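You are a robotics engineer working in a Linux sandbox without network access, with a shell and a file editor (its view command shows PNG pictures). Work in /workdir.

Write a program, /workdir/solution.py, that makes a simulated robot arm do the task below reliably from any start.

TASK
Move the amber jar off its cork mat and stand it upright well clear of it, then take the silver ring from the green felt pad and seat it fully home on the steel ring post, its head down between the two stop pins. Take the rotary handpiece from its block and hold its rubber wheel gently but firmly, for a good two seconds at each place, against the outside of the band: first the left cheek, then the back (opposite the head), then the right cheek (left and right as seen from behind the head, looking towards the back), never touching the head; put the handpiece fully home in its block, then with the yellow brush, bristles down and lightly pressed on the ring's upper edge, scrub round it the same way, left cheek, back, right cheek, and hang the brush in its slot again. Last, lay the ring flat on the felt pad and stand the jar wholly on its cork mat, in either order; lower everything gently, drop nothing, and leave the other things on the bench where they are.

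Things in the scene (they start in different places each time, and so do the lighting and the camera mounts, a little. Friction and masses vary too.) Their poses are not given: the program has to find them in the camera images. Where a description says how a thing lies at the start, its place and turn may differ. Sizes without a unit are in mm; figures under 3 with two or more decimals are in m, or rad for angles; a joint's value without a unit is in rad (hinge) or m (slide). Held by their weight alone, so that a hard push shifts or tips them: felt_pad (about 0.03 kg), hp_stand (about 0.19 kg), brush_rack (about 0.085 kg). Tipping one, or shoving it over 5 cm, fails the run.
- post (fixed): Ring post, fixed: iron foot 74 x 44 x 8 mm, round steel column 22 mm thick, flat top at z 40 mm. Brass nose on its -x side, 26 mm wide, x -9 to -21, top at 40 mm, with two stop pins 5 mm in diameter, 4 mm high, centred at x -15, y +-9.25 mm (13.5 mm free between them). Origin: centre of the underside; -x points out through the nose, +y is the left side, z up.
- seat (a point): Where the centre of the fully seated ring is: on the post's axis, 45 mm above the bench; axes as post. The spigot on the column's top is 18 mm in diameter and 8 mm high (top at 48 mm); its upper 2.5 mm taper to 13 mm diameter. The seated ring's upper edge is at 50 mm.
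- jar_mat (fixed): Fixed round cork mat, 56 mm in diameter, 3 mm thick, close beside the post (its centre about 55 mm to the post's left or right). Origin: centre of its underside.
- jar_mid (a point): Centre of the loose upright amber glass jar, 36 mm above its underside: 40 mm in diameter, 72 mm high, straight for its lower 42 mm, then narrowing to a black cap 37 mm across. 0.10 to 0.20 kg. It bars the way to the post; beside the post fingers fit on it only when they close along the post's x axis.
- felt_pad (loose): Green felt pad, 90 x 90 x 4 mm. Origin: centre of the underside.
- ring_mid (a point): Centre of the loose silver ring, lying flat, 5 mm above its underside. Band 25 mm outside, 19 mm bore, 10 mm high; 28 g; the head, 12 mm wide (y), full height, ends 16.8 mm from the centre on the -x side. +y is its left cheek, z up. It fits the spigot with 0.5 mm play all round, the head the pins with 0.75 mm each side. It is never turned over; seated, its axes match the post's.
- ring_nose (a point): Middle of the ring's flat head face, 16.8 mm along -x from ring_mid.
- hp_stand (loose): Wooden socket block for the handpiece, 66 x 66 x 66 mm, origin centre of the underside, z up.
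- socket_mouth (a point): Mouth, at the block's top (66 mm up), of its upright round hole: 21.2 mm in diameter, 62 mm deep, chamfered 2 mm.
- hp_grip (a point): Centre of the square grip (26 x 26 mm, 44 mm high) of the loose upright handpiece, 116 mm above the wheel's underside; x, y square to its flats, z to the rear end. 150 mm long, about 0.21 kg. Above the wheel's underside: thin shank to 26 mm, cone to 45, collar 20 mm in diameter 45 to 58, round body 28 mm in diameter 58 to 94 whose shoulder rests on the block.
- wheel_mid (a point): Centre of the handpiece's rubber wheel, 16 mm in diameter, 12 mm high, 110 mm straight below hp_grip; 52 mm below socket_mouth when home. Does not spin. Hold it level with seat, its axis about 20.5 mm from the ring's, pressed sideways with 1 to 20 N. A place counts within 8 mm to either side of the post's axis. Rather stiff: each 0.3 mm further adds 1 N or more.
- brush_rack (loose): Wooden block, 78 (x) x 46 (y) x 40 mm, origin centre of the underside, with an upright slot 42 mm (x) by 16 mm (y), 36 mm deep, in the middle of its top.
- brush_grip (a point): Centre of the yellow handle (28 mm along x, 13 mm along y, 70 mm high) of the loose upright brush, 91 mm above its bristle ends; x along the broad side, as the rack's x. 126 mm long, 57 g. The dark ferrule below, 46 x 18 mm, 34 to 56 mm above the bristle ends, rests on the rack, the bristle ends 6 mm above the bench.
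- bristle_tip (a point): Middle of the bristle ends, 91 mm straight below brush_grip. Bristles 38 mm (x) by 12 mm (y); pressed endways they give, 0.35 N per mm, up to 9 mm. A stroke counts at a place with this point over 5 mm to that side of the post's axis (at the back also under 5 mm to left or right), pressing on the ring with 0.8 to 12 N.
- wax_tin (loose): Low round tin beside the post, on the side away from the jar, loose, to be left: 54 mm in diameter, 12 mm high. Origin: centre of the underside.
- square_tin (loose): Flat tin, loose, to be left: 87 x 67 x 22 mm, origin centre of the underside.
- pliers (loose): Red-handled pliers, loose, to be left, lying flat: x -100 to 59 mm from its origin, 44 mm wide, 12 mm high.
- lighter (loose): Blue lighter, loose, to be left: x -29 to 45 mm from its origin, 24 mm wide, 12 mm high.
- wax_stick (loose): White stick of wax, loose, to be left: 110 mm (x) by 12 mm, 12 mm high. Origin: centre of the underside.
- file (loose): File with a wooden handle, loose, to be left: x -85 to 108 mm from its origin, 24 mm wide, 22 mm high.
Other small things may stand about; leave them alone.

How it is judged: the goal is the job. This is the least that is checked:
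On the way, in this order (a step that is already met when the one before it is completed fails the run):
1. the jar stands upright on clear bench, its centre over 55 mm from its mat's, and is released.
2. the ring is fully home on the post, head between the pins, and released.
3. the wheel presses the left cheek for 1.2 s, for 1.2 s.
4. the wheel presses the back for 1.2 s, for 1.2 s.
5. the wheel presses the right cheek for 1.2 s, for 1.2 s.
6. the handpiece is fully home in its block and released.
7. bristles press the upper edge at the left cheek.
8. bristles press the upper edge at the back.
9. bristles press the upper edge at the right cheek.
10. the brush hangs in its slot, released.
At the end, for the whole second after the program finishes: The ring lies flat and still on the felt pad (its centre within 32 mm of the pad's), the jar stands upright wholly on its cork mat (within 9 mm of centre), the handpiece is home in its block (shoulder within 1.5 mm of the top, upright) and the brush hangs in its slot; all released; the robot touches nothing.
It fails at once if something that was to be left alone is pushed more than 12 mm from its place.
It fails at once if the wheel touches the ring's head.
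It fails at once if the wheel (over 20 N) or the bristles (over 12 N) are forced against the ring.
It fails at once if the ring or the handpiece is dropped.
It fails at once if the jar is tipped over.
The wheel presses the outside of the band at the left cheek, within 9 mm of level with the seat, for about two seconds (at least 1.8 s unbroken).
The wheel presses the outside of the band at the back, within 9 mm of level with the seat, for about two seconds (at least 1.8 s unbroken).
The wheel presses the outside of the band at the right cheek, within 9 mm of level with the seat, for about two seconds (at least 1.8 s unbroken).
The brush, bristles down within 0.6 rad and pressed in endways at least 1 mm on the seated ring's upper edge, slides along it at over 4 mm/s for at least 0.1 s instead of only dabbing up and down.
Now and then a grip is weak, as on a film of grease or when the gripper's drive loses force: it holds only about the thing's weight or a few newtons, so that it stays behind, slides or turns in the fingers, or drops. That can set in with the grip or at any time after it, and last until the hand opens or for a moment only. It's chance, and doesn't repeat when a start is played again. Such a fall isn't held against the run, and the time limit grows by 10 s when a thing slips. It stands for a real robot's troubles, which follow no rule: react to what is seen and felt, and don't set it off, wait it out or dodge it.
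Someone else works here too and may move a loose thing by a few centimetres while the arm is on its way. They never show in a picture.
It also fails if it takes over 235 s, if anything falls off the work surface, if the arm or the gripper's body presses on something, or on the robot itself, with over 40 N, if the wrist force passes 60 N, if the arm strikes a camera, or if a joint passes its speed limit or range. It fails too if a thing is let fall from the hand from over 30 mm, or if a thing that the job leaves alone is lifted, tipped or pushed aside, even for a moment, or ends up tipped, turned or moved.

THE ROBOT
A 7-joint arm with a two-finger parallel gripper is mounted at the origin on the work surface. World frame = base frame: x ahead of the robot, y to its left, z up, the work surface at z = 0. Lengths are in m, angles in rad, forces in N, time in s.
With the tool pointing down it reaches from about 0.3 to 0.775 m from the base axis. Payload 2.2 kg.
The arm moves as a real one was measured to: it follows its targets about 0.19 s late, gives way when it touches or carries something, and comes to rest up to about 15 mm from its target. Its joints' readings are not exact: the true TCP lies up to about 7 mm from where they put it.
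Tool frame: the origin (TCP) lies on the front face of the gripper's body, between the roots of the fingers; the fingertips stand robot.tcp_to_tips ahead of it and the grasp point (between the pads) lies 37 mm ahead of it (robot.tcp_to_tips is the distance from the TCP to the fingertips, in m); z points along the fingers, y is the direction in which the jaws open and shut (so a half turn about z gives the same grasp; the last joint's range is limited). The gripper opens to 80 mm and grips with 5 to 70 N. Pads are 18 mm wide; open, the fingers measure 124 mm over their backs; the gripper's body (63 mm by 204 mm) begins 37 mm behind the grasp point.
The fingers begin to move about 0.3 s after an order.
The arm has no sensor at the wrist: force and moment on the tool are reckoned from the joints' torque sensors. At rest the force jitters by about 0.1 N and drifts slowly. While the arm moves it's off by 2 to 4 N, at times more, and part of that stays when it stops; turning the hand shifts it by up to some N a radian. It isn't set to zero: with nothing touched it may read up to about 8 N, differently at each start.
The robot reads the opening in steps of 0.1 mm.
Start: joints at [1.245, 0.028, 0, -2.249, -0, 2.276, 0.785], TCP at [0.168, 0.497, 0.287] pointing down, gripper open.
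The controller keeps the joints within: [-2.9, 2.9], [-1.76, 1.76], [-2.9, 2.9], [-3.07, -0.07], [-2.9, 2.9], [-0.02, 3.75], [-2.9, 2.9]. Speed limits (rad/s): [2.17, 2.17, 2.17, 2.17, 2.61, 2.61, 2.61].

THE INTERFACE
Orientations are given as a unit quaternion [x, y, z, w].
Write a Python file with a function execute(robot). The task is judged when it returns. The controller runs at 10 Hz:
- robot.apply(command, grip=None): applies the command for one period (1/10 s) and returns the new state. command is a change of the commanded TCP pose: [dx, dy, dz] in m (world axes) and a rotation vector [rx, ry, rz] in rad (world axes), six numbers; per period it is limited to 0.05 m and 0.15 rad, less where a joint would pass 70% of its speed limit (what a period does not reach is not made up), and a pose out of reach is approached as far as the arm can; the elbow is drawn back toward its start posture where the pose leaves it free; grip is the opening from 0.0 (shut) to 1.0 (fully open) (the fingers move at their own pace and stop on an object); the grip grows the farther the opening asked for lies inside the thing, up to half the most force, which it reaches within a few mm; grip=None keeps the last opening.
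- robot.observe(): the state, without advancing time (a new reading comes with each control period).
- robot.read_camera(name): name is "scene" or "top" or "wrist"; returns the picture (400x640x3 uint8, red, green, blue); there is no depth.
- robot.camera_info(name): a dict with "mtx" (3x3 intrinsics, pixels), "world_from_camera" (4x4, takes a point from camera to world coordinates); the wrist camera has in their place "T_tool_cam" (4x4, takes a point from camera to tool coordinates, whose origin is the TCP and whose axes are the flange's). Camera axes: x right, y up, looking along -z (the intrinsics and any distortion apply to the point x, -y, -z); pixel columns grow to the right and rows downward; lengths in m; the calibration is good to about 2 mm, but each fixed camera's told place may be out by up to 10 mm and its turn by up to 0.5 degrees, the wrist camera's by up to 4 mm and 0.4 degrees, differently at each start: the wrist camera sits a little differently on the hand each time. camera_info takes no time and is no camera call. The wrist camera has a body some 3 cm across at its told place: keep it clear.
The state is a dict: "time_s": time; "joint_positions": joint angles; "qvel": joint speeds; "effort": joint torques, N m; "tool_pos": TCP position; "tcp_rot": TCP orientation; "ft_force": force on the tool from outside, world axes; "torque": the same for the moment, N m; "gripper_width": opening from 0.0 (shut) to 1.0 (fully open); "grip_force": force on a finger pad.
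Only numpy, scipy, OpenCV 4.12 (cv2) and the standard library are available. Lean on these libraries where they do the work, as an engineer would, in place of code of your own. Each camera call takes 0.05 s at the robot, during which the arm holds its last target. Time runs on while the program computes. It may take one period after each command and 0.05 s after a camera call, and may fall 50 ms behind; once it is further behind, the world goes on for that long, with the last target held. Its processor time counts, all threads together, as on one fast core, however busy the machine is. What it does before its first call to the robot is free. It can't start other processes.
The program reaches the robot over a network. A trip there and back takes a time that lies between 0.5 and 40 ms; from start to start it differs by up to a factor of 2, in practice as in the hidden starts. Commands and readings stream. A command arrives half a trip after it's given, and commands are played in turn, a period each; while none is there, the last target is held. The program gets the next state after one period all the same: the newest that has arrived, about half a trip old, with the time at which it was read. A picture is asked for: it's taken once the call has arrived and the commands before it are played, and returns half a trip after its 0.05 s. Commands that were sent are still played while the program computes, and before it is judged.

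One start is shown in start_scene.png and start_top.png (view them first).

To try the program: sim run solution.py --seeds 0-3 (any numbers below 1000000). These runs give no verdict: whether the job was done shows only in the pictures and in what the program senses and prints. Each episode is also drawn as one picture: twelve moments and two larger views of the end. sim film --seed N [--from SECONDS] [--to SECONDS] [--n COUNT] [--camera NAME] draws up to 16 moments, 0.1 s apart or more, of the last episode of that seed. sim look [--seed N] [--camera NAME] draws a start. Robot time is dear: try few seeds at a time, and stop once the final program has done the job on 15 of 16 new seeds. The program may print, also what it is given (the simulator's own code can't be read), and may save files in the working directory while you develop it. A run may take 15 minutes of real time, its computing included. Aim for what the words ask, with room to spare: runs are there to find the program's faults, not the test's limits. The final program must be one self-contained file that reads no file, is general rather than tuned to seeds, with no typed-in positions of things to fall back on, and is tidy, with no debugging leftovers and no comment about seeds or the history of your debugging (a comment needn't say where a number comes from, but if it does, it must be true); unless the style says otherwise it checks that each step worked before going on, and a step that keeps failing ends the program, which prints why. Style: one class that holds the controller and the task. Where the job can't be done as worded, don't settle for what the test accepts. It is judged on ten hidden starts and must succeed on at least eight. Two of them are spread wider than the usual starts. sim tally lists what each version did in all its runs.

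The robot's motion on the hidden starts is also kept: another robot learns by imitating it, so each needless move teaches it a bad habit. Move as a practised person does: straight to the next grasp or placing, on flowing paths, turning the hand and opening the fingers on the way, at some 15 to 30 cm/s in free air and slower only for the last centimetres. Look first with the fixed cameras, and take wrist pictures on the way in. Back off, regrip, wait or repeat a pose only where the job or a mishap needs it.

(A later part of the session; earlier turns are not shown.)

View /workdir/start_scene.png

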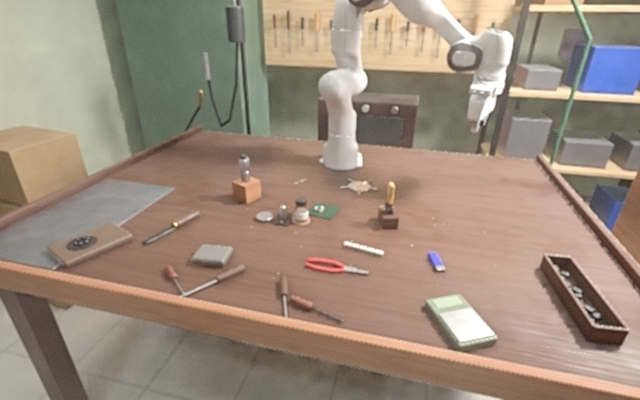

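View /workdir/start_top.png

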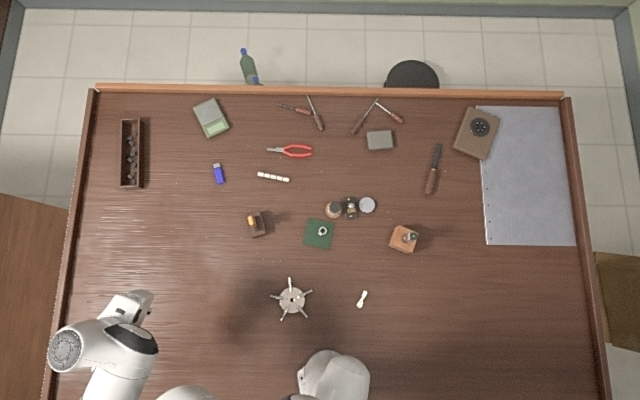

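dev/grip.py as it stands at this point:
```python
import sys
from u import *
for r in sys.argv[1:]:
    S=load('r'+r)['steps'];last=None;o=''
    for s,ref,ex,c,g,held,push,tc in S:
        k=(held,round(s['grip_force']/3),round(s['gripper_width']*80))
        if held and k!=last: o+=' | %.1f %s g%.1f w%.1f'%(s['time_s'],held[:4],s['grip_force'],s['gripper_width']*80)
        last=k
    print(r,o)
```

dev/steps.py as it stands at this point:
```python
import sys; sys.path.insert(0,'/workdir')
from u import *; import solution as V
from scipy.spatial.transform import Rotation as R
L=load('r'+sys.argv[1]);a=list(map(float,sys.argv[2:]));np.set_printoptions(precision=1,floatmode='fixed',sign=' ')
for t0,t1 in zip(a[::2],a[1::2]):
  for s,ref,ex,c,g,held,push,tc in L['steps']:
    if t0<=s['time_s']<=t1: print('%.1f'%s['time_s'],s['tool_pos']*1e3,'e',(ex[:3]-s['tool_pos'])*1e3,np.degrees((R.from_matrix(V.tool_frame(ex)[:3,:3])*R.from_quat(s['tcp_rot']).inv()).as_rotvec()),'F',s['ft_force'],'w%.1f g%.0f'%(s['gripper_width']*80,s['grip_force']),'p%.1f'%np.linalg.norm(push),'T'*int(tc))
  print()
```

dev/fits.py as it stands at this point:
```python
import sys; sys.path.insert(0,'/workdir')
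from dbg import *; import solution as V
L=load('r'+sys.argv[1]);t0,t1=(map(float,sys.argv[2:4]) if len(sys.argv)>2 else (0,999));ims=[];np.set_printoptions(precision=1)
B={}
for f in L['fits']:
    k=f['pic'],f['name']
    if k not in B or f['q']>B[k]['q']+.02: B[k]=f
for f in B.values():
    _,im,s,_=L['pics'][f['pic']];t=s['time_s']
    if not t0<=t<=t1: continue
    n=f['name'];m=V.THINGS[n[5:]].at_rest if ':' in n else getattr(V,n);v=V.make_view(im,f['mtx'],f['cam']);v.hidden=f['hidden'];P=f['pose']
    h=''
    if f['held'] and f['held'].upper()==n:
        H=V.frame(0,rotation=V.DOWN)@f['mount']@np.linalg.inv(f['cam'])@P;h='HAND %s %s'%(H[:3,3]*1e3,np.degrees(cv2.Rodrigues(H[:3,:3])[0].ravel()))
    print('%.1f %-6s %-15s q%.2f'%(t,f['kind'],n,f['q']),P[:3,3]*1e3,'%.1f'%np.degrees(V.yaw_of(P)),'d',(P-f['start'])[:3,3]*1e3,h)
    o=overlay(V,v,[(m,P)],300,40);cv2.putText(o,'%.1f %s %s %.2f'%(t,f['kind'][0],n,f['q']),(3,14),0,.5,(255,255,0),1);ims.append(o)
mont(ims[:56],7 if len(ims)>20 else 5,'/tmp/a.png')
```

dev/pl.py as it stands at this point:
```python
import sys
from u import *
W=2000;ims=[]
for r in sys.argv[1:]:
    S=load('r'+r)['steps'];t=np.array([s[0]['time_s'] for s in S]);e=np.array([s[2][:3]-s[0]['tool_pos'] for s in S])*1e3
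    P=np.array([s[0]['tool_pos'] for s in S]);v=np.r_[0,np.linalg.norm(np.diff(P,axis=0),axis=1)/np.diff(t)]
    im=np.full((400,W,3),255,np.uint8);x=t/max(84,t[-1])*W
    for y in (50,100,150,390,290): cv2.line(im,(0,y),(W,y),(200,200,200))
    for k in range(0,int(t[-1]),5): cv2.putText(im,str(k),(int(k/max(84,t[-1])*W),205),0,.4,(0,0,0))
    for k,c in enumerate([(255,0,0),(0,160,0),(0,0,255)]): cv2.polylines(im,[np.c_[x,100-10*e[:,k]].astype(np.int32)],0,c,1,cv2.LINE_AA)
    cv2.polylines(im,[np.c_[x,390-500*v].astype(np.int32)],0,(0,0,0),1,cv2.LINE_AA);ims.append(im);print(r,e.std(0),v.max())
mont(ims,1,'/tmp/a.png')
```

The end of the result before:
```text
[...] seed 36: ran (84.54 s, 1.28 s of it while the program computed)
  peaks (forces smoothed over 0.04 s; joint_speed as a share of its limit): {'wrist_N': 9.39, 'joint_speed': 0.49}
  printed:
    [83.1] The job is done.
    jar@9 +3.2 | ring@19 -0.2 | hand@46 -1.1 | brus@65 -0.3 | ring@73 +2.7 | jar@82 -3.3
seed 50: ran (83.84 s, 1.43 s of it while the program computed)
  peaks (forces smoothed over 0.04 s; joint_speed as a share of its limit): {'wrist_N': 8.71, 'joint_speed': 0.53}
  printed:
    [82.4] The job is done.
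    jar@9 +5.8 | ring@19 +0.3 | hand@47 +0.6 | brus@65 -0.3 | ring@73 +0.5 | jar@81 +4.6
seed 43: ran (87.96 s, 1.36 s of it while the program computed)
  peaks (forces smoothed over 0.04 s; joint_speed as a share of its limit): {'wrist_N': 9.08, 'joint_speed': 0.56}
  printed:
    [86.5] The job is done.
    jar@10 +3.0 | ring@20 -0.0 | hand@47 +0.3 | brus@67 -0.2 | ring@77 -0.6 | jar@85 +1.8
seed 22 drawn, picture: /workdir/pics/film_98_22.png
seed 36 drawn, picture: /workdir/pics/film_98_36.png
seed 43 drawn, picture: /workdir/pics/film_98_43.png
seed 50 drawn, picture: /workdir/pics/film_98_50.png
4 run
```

```bash
cd /workdir/dev; python3 grip.py 22 36 50 43; python3 steps.py 22 24.4 28.5; for s in 22 43 50 36; do echo $s; python3 fits.py $s | grep -E "(JAR|RING) .*HAND"; done; python3 pl.py 22 36 50 43; cp /tmp/a.png /tmp/b.png; python3 fits.py 36 >/dev/null
```

View /tmp/a.png

View /workdir/pics/film_98_50.png

```text
22  | 6.5 jar g35.0 w38.7 | 14.0 ring g35.0 w27.6 | 27.9 hand g34.9 w25.6 | 55.9 brus g34.5 w12.8 | 74.4 ring g35.0 w23.3 | 85.1 jar g35.0 w38.7
36  | 6.8 jar g35.0 w38.7 | 14.4 ring g35.0 w27.6 | 24.5 hand g35.0 w25.6 | 52.2 brus g34.8 w12.7 | 70.0 ring g35.0 w23.3 | 72.8 ring g8.3 w23.7 | 72.9 ring g35.0 w23.0 | 78.8 jar g35.0 w38.7 | 80.8 jar g14.7 w38.9 | 80.9 jar g6.3 w38.3 | 81.0 jar g6.3 w38.5
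50  | 6.2 jar g35.0 w38.7 | 14.7 ring g35.0 w27.8 | 25.0 hand g34.9 w25.6 | 25.1 hand g22.9 w25.7 | 25.2 hand g35.0 w25.6 | 53.4 brus g35.0 w12.7 | 69.9 ring g35.2 w23.4 | 73.2 ring g22.1 w23.6 | 78.7 jar g35.0 w38.7
43  | 7.2 jar g35.0 w38.8 | 15.8 ring g35.0 w23.3 | 25.5 hand g35.0 w25.6 | 54.0 brus g34.8 w12.8 | 73.5 ring g35.0 w23.3 | 82.5 jar g35.0 w38.8
24.5 [ 452.6 -229.9  167.6] e [ 0.6 -0.5  0.5] [-0.0 -0.2  0.1] F [-2.3 -2.0 -4.8] w52.0 g0 p0.0 T
24.6 [ 452.8 -229.8  167.6] e [ 0.5 -0.7  0.4] [-0.1 -0.1  0.1] F [-2.2 -1.9 -5.1] w48.6 g0 p0.0 T
24.7 [ 453.0 -229.8  167.7] e [ 0.3 -0.6  0.3] [-0.0 -0.1  0.1] F [-2.3 -1.8 -4.8] w39.6 g0 p0.0 T
24.8 [ 453.1 -229.9  167.8] e [ 0.1 -0.5  0.2] [-0.0 -0.0  0.1] F [-2.7 -0.8 -4.2] w29.8 g1 p0.0 T
24.9 [ 453.2 -229.9  167.8] e [ 0.0 -0.5  0.2] [-0.0  0.0  0.1] F [-2.9 -1.3 -4.6] w25.6 g35 p0.0 T
25.0 [ 453.2 -229.9  167.8] e [ 0.1 -0.5  0.2] [-0.1  0.0  0.1] F [-3.0 -1.3 -4.3] w25.6 g35 p0.0 T
25.2 [ 453.1 -229.9  167.8] e [ 0.0  0.0  0.0] [-0.1  0.0  0.1] F [-2.8 -1.5 -4.5] w25.9 g5 p0.0 
25.3 [ 453.2 -229.9  167.8] e [ 0.0 -0.0  0.0] [-0.1  0.0  0.1] F [-2.9 -1.9 -4.7] w25.9 g5 p0.0 
25.4 [ 453.2 -229.9  167.8] e [-0.0 -0.0  0.0] [-0.1  0.0  0.1] F [-2.8 -1.7 -4.9] w25.9 g5 p0.0 
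25.5 [ 453.2 -229.8  167.7] e [-0.0 -0.1  0.1] [-0.1  0.0  0.1] F [-2.8 -1.4 -5.0] w29.1 g0 p0.0 
25.6 [ 453.2 -229.5  167.7] e [-0.1 -0.4  0.1] [-0.1  0.0  0.1] F [-2.7 -1.6 -4.9] w38.1 g0 p0.0 
25.7 [ 453.3 -229.5  167.7] e [-0.1 -0.5  0.1] [-0.1  0.0  0.0] F [-2.7 -1.5 -5.0] w47.9 g0 p0.0 T
25.8 [ 453.2 -229.5  167.7] e [-0.1 -0.4  0.1] [-0.1  0.0  0.0] F [-2.6 -1.4 -5.0] w51.5 g0 p0.0 T
25.9 [ 453.2 -229.6  167.7] e [-0.0 -0.3  0.1] [-0.1  0.0 -0.0] F [-2.4 -1.2 -4.9] w51.9 g0 p0.0 T
26.0 [ 453.2 -229.6  167.6] e [-0.0 -0.3  0.2] [-0.1  0.0 -0.0] F [-2.3 -1.4 -4.8] w48.6 g0 p0.0 T
26.1 [ 453.2 -229.6  167.6] e [-0.0 -0.3  0.2] [-0.1  0.0 -0.0] F [-2.3 -1.3 -4.8] w39.6 g0 p0.0 T
26.2 [ 453.2 -229.6  167.6] e [-0.0 -0.3  0.2] [-0.1  0.0  0.0] F [-2.5 -1.2 -4.6] w29.8 g0 p0.0 T
26.3 [ 453.2 -229.5  167.6] e [-0.1 -0.4  0.2] [-0.1  0.0  0.0] F [-2.4 -1.3 -4.4] w25.6 g35 p0.0 T
26.4 [ 453.2 -229.5  167.6] e [-0.1 -0.4  0.2] [-0.1  0.0  0.0] F [-2.5 -1.3 -4.2] w25.6 g35 p0.0 T
26.6 [ 453.3 -229.6  167.6] e [-0.0  0.1 -0.0] [-0.1  0.0  0.0] F [-2.1 -1.4 -4.5] w25.7 g7 p0.0 
26.7 [ 453.3 -229.6  167.6] e [-0.0  0.1 -0.0] [-0.1  0.0  0.0] F [-2.2 -1.6 -4.4] w25.7 g7 p0.0 
26.8 [ 453.3 -229.5  167.6] e [-0.1  0.0 -0.0] [-0.0  0.0  0.0] F [-2.2 -1.6 -4.8] w25.7 g7 p0.0 
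26.9 [ 453.3 -229.4  167.6] e [-0.1 -0.1  0.1] [-0.1  0.0  0.1] F [-2.0 -1.4 -4.7] w29.1 g0 p0.0 
27.0 [ 453.3 -229.1  167.5] e [-0.1 -0.4  0.2] [-0.1  0.0  0.0] F [-2.1 -1.8 -4.8] w38.1 g0 p0.0 
27.1 [ 453.3 -229.1  167.4] e [-0.1 -0.4  0.2] [-0.1  0.0  0.0] F [-2.0 -1.6 -4.8] w47.9 g0 p0.0 T
27.2 [ 453.3 -229.2  167.4] e [-0.0 -0.4  0.2] [-0.1  0.0  0.0] F [-2.0 -1.6 -5.0] w51.5 g0 p0.0 T
27.3 [ 453.3 -229.2  167.4] e [-0.0 -0.4  0.2] [-0.1  0.0  0.0] F [-2.1 -1.8 -5.0] w51.9 g0 p0.0 T
27.4 [ 453.3 -229.2  167.4] e [-0.0 -0.4  0.2] [-0.1  0.0  0.0] F [-2.1 -1.7 -4.8] w48.6 g0 p0.0 T
27.5 [ 453.3 -229.2  167.4] e [-0.0 -0.4  0.2] [-0.1  0.0  0.0] F [-2.1 -1.7 -5.0] w39.6 g0 p0.0 T
27.6 [ 453.3 -229.2  167.4] e [-0.0 -0.4  0.2] [-0.1  0.0  0.0] F [-2.2 -1.7 -5.0] w29.8 g0 p0.0 T
27.7 [ 453.3 -229.1  167.4] e [-0.1 -0.4  0.2] [-0.1  0.0  0.0] F [-2.3 -1.6 -4.9] w25.6 g35 p0.0 T
27.8 [ 453.3 -229.1  167.4] e [-0.1 -0.4  0.2] [-0.1  0.0  0.0] F [-2.3 -1.5 -4.8] w25.6 g35 p0.0 T
27.9 [ 453.3 -229.1  167.4] e [ 0.0  0.0  0.0] [-0.1  0.0  0.0] F [-2.3 -1.5 -4.8] w25.6 g35 p0.0 
28.0 [ 453.5 -229.1  168.0] e [-0.2  0.0  1.0] [-0.0  0.1  0.0] F [-2.4 -2.0 -8.1] w25.6 g35 p0.0 
28.1 [ 453.5 -228.7  171.5] e [-0.2 -0.4  2.6] [-0.1  0.0  0.0] F [-2.3 -1.0 -8.2] w25.6 g35 p0.0 
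28.2 [ 453.2 -228.3  179.7] e [ 0.1 -0.8  3.2] [-0.1  0.0 -0.0] F [-1.3 -2.3 -8.0] w25.6 g35 p0.0 
28.3 [ 453.1 -228.3  191.7] e [ 0.2 -0.8  3.0] [-0.1  0.0 -0.0] F [-1.2 -2.7 -9.0] w25.6 g35 p0.0 
28.4 [ 453.6 -228.6  205.7] e [-0.3 -0.5  2.1] [-0.1  0.1 -0.0] F [-1.6 -2.7 -9.4] w25.6 g35 p0.0 

22
6.4 fit    JAR             q0.70 [576.4 -57.3   5.9] 97.9 d [-0.1  1.9  1. ] HAND [  1.3  -0.2 -76.6] [-0.   0.3 -0. ]
7.8 fit    JAR             q0.72 [566.9  13.9  31.5] 98.1 d [0.1 0.2 0.3] HAND [  1.4  -0.2 -76.2] [-0.1  0.3 -0. ]
13.9 fit    RING            q0.61 [ 443.2 -104.3    6.7] 15.5 d [ 0.4  0.1 -1. ] HAND [ -0.3  -2.5 -52.1] [ -0.3  -0.2 -88.6]
16.5 fit    RING            q0.47 [ 585.7 -116.    88.7] 8.0 d [0.6 0.  0. ] HAND [ -1.4  -2.8 -53.1] [ -5.7   3.2 -88.6]
17.1 fit    RING            q0.50 [ 583.1 -113.5   58.1] 8.8 d [ 0.4  0.1 -0.1] HAND [ -0.3  -2.5 -52.3] [ -0.6  -0.5 -89.4]
74.3 fit    RING            q0.63 [ 581.5 -111.5   43.2] 5.2 d [ 0.  -0.   0.6] HAND [  0.5  -0.  -47. ] [-0.  -0.1  0.5]
76.6 fit    RING            q0.62 [441.7 -93.4  80.7] -39.9 d [-0.1  0.   0.2] HAND [  0.3  -0.1 -46.8] [-0.  -1.3  1.3]
85.0 fit    JAR             q0.70 [567.2  24.2   2.9] 98.0 d [-0.   1.8  1. ] HAND [  1.5  -0.2 -76.6] [-0.1 -0.2 -0. ]
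86.4 fit    JAR             q0.68 [578.  -47.9  36.3] 98.1 d [0.2 0.  0.1] HAND [  1.5  -0.2 -76.5] [-0.1 -0.1 -0. ]
43
7.1 fit    JAR             q0.62 [ 616.2 -197.5    6.4] 95.4 d [-0.1  2.4  1.9] HAND [  1.6  -0.2 -75.6] [-0.1  0.4 -0. ]
8.7 fit    JAR             q0.65 [ 708.4 -142.8   31.5] 95.6 d [0.1 0.1 0.7] HAND [  1.7  -0.2 -74.9] [-0.   0.8 -0. ]
15.7 fit    RING            q0.65 [513.6 134.3   6.6] 46.6 d [-0.3 -0.4  0.3] HAND [ -0.9  -0.1 -48.3] [-0.   0.1 -0.8]
18.0 fit    RING            q0.56 [ 602.9 -142.8   96.1] 16.1 d [-0.2 -0.1 -0.2] HAND [ -1.1  -0.1 -48.5] [-0.   0.3  0. ]
18.7 fit    RING            q0.56 [ 603.6 -140.9   58. ] 14.9 d [0.3 0.  0.3] HAND [ -0.8  -0.  -48.2] [-0.  -0.1 -0.1]
73.4 fit    RING            q0.56 [ 603.6 -138.8   43.1] 13.5 d [ 0.1 -0.   0.4] HAND [ -1.1  -0.1 -46.7] [-0.  -0.1  0.7]
75.2 fit    RING            q0.55 [513.2 109.9  56.8] 14.7 d [-0.1 -0.1 -0.1] HAND [ -1.1  -0.1 -46.9] [-0.   0.   1.7]
82.4 fit    JAR             q0.63 [ 727.7 -139.7    3.7] 105.2 d [-0.4  2.2  2. ] HAND [  1.   -0.2 -75.5] [-0.1  0.5  0. ]
84.0 fit    JAR             q0.64 [ 634.6 -193.    32.5] 105.2 d [-0.2  0.8 -1.6] HAND [  1.2  -0.  -74.1] [-0.   1.2  0. ]
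50
6.1 fit    JAR             q0.69 [525.  -37.6   7.2] 110.9 d [ 0.2 -0.3  0.2] HAND [  2.1  -0.1 -74.3] [-0.   1.1 -0. ]
7.5 fit    JAR             q0.69 [604.3 -66.3  27.9] 110.8 d [0.  0.2 0.8] HAND [  2.2  -0.1 -74.4] [0.  0.9 0. ]
14.6 fit    RING            q0.61 [438.1 -93.1   5.9] -22.5 d [ 0.7 -0.2 -0.5] HAND [ -0.   -2.9 -50.8] [ -0.5  -0.4 -88.1]
16.4 fit    RING            q0.54 [499.9   5.3  79.9] 17.2 d [ 0.9  0.3 -0.1] HAND [  0.   -3.1 -51. ] [ -1.1  -1.1 -87.2]
17.2 fit    RING            q0.50 [508.7  23.8  58.7] 21.5 d [1.  0.4 0. ] HAND [  0.1  -3.2 -51. ] [ -0.5  -0.6 -87.3]
69.8 fit    RING            q0.55 [506.5  21.3  43. ] 20.9 d [-0.4 -0.2  1.1] HAND [ -0.2  -0.1 -45.5] [-0.   0.1  1.8]
71.6 fit    RING            q0.55 [434.3 -96.3  74.4] 20.4 d [-0.1 -0.1 -0.1] HAND [ -0.4  -0.1 -45.6] [-0.   0.2  1.2]
78.6 fit    JAR             q0.70 [622.7 -71.5   4.6] 110.6 d [-0.5  1.7  0. ] HAND [  1.7  -0.1 -74.4] [-0.   1.1  0. ]
80.1 fit    JAR             q0.69 [544.1 -39.1  28.3] 110.8 d [0.1 0.1 0.8] HAND [  1.7  -0.1 -74.4] [-0.   1.1  0. ]
36
6.7 fit    JAR             q0.66 [ 562.4 -162.     6.7] 87.8 d [0.2 1.7 0.9] HAND [  0.9  -0.1 -76.7] [-0.   0.5 -0. ]
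8.2 fit    JAR             q0.68 [ 663.9 -114.    30.7] 88.0 d [0.1 0.2 0. ] HAND [  1.1  -0.1 -76.7] [-0.   0.3 -0. ]
14.3 fit    RING            q0.62 [ 458.9 -130.5    6.2] 20.4 d [ 0.9  0.4 -1. ] HAND [  1.   -3.1 -52. ] [ -1.1  -1.1 -89. ]
16.5 fit    RING            q0.57 [ 563.5 -102.8   88.5] -0.2 d [ 0.7  0.  -0.1] HAND [  1.   -2.9 -52.1] [ -0.4  -0.4 -87.4]
17.2 fit    RING            q0.58 [ 566.8 -101.5   58.3] -1.7 d [ 0.7 -0.  -0.1] HAND [  1.1  -2.9 -52.2] [ -0.5  -0.5 -87.3]
69.9 fit    RING            q0.56 [ 566.9 -100.6   43.3] -5.0 d [ 0.1 -0.1  0.8] HAND [  0.   -0.1 -47.8] [-0.  -0.3  0.7]
71.9 fit    RING            q0.60 [ 448.2 -119.1   79.4] 52.2 d [-0.2 -0.3 -0.6] HAND [ -0.3  -0.1 -48.4] [-0.  -0.3  1. ]
78.7 fit    JAR             q0.68 [ 682.6 -112.     3.4] 87.6 d [0.3 1.7 1.1] HAND [  1.2  -0.2 -77. ] [-0.1  0.2 -0. ]
80.3 fit    JAR             q0.65 [ 582.  -155.    31.4] 87.7 d [0.2 0.1 0.2] HAND [  1.3  -0.2 -76.8] [-0.1  0.2 -0. ]
22 [2.0694 1.2419 1.6129] 0.31934354815132726
36 [2.649  1.3009 1.8028] 0.3251551218598094
50 [1.9013 1.2378 1.3898] 0.3162615949241181
43 [2.4933 1.3834 1.624 ] 0.3248018518441186
```

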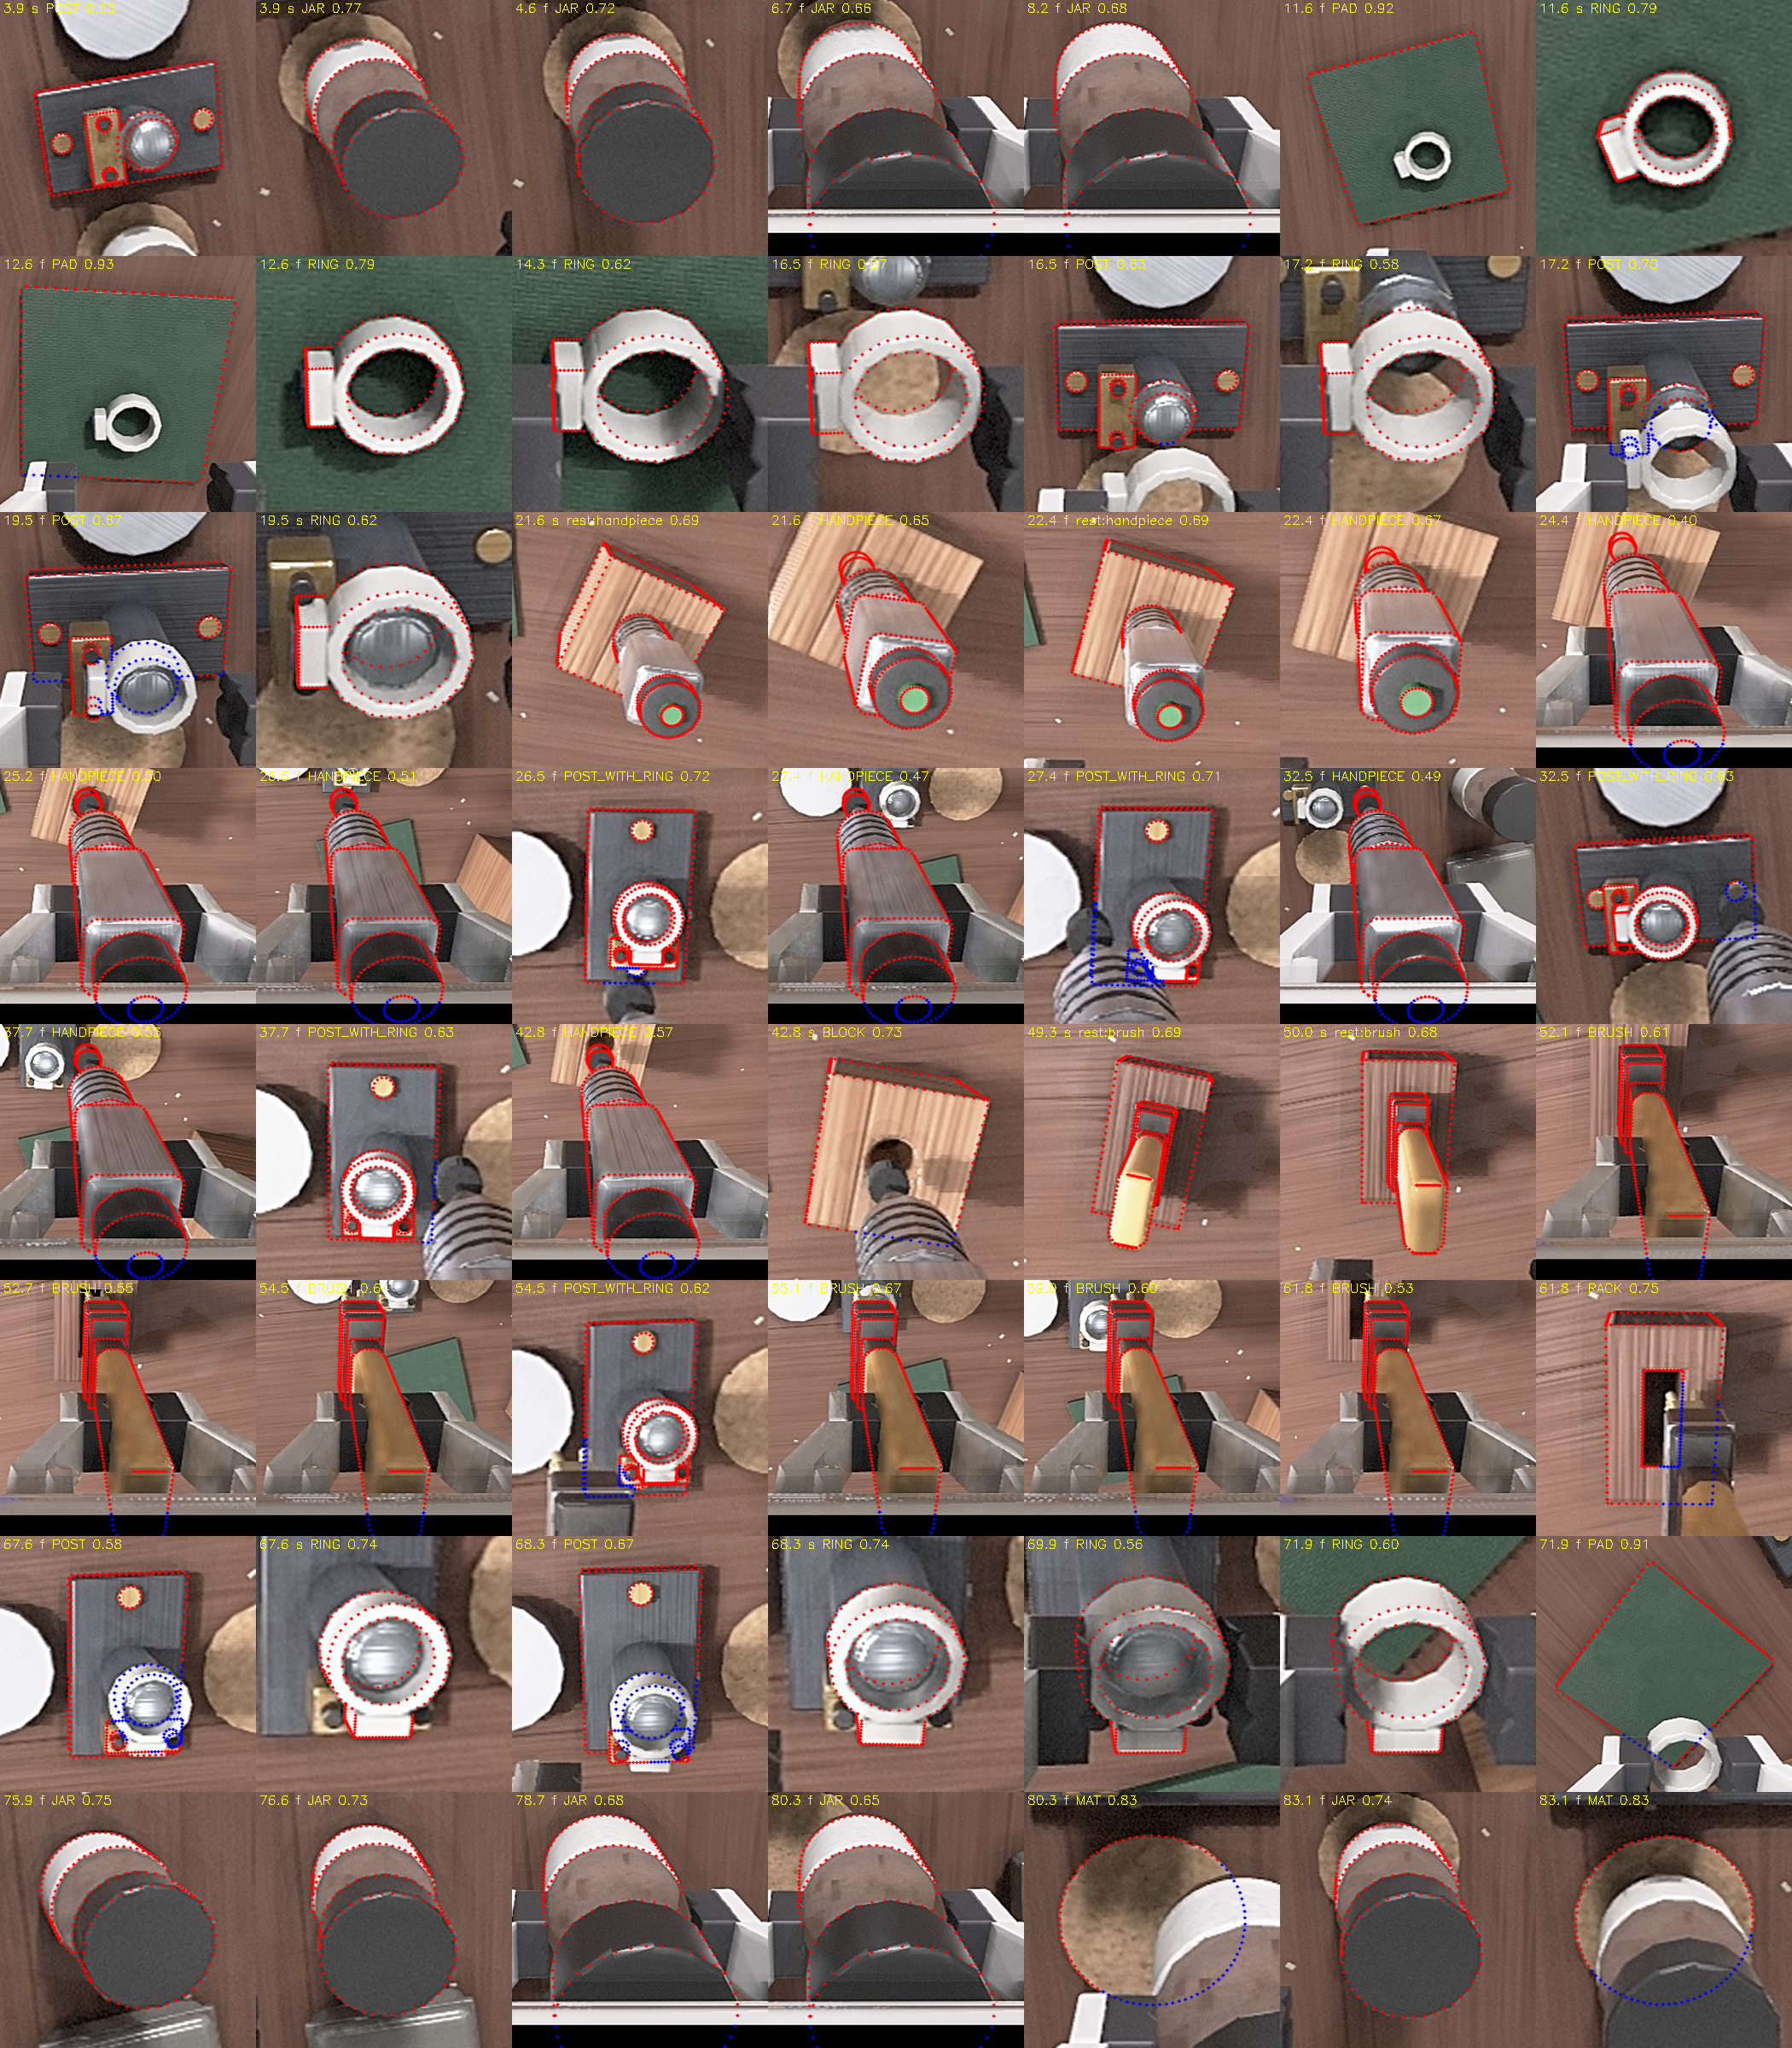

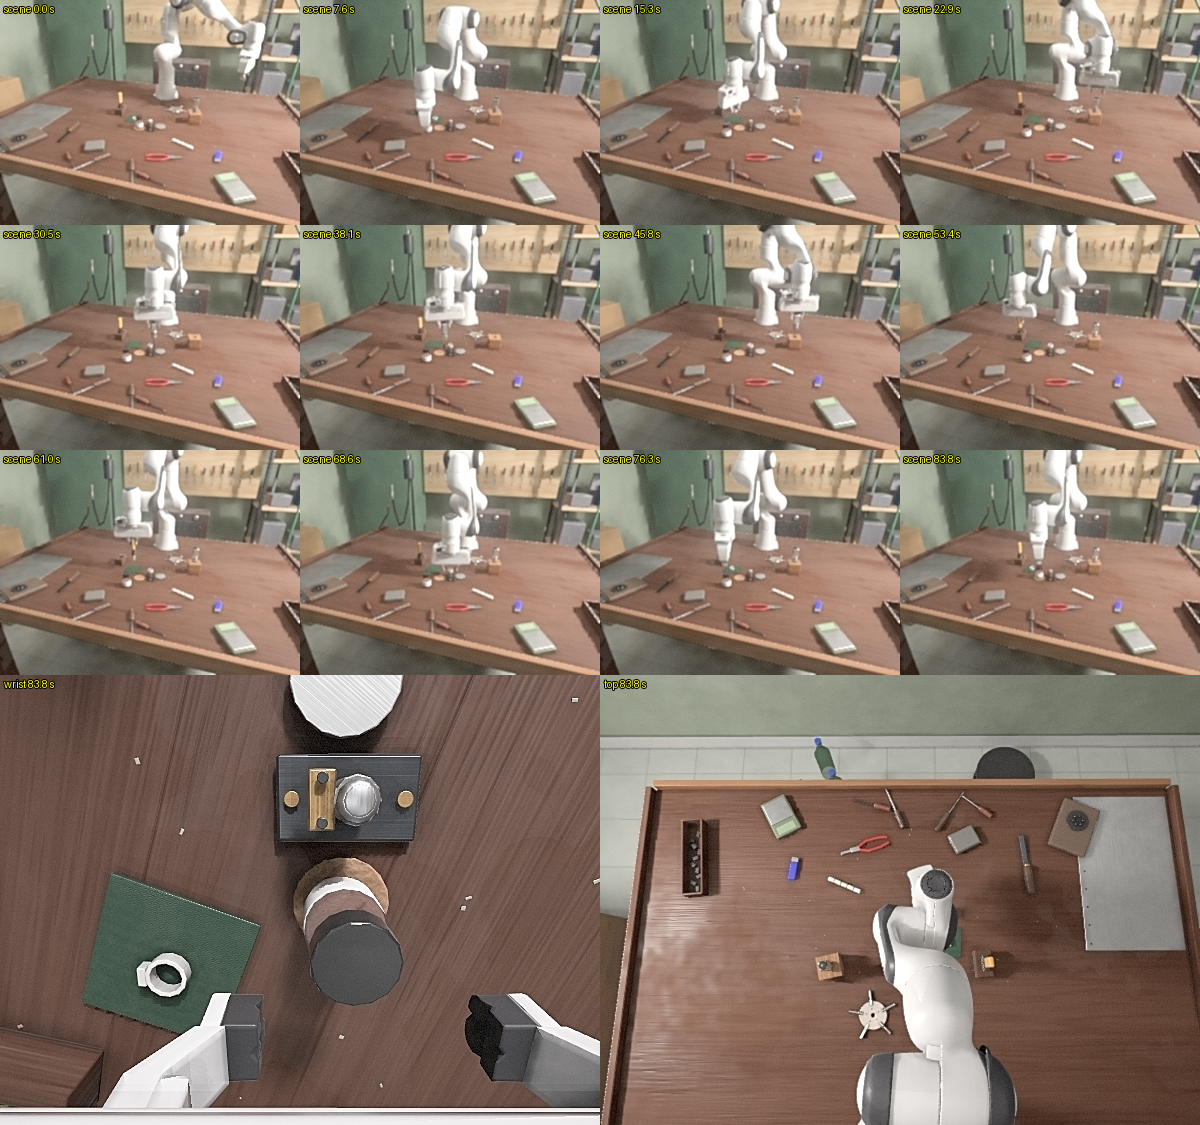

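```bash
cd /workdir/dev; for s in 36 43 50; do python3 fits.py $s 0 20 | grep -E "POST|JAR"; done;  python3 fits.py 50 76 90; python3 fits.py 50 0 5 >/dev/null
```

View /tmp/a.png

```text
3.9 search POST            q0.68 [ 567.7 -103.     1. ] -2.2 d [7.7 1.  1. ] 
3.9 search JAR             q0.77 [ 564.2 -163.9    4.8] 10.3 d [-1.1 -6.   0.8] 
4.6 fit    JAR             q0.72 [ 562.7 -163.7    5.7] 8.0 d [-1.4  0.1  1. ] 
6.7 fit    JAR             q0.66 [ 562.4 -162.     6.7] 87.8 d [0.2 1.7 0.9] HAND [  0.9  -0.1 -76.7] [-0.   0.5 -0. ]
8.2 fit    JAR             q0.68 [ 663.9 -114.    30.7] 88.0 d [0.1 0.2 0. ] HAND [  1.1  -0.1 -76.7] [-0.   0.3 -0. ]
16.5 fit    POST            q0.63 [ 568.8 -102.2    2.7] -2.2 d [1.5 0.7 0. ] 
17.2 fit    POST            q0.70 [ 568.6 -101.4    2.6] -2.1 d [ 0.2  0.7 -0.1] 
19.5 fit    POST            q0.67 [ 568.6 -101.5    2.6] -2.1 d [ 0.3 -0.4  0.2] 
4.3 search POST            q0.64 [ 604.5 -143.4    1.5] 15.2 d [ 8.5 -7.4  1.5] 
4.3 fit    JAR             q0.69 [ 618.5 -201.     4.7] -2.3 d [-0.2 -4.6  0.2] 
5.0 search JAR             q0.73 [ 616.7 -200.1    4.6] -2.8 d [-1.7  0.8 -0.1] 
7.1 fit    JAR             q0.62 [ 616.2 -197.5    6.4] 95.4 d [-0.1  2.4  1.9] HAND [  1.6  -0.2 -75.6] [-0.1  0.4 -0. ]
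8.7 fit    JAR             q0.65 [ 708.4 -142.8   31.5] 95.6 d [0.1 0.1 0.7] HAND [  1.7  -0.2 -74.9] [-0.   0.8 -0. ]
18.0 fit    POST            q0.53 [ 604.6 -141.7    3. ] 14.9 d [ 0.3  1.7 -0. ] 
18.7 fit    POST            q0.49 [ 604.2 -140.2    3. ] 15.2 d [-0.2  1.2 -0. ] 
3.4 search POST            q0.67 [509.7  16.3  -1.3] 20.9 d [13.7  4.3 -1.3] 
3.4 search JAR             q0.72 [528.9 -41.9   2.8] 5.1 d [-0.2 -6.8  1.1] 
4.1 fit    JAR             q0.72 [525.9 -40.2   3.9] 5.6 d [-2.9  1.7  1.1] 
6.1 fit    JAR             q0.69 [525.  -37.6   7.2] 110.9 d [ 0.2 -0.3  0.2] HAND [  2.1  -0.1 -74.3] [-0.   1.1 -0. ]
7.5 fit    JAR             q0.69 [604.3 -66.3  27.9] 110.8 d [0.  0.2 0.8] HAND [  2.2  -0.1 -74.4] [0.  0.9 0. ]
16.4 search POST            q0.56 [508.9  21.7   1.6] 21.3 d [-0.4  5.5  0. ] 
17.2 fit    POST            q0.62 [509.1  20.5   1.7] 20.7 d [ 0.3 -1.2  0.1] 
19.2 fit    POST            q0.59 [508.6  21.    2.2] 20.9 d [-0.2  0.3  0.3] 
76.0 search JAR             q0.73 [624.1 -73.8   2.4] 114.0 d [ 3.1 -2.  -2.1] 
76.7 fit    JAR             q0.76 [623.4 -73.8   1.6] 113.8 d [-0.5 -0.2 -0.8] 
78.6 fit    JAR             q0.70 [622.7 -71.5   4.6] 110.6 d [-0.5  1.7  0. ] HAND [  1.7  -0.1 -74.4] [-0.   1.1  0. ]
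80.1 fit    JAR             q0.69 [544.1 -39.1  28.3] 110.8 d [0.1 0.1 0.8] HAND [  1.7  -0.1 -74.4] [-0.   1.1  0. ]
80.1 fit    MAT             q0.59 [524.3 -36.6  -0.6] 19.7 d [-4.7 -1.4  0.8] 
82.4 fit    JAR             q0.73 [526.  -39.1   6.1] 110.8 d [ 1.  -1.8 -1. ] 
82.4 fit    MAT             q0.76 [527.2 -37.5  -0.3] 18.9 d [ 2.9 -0.9  0.2]
```

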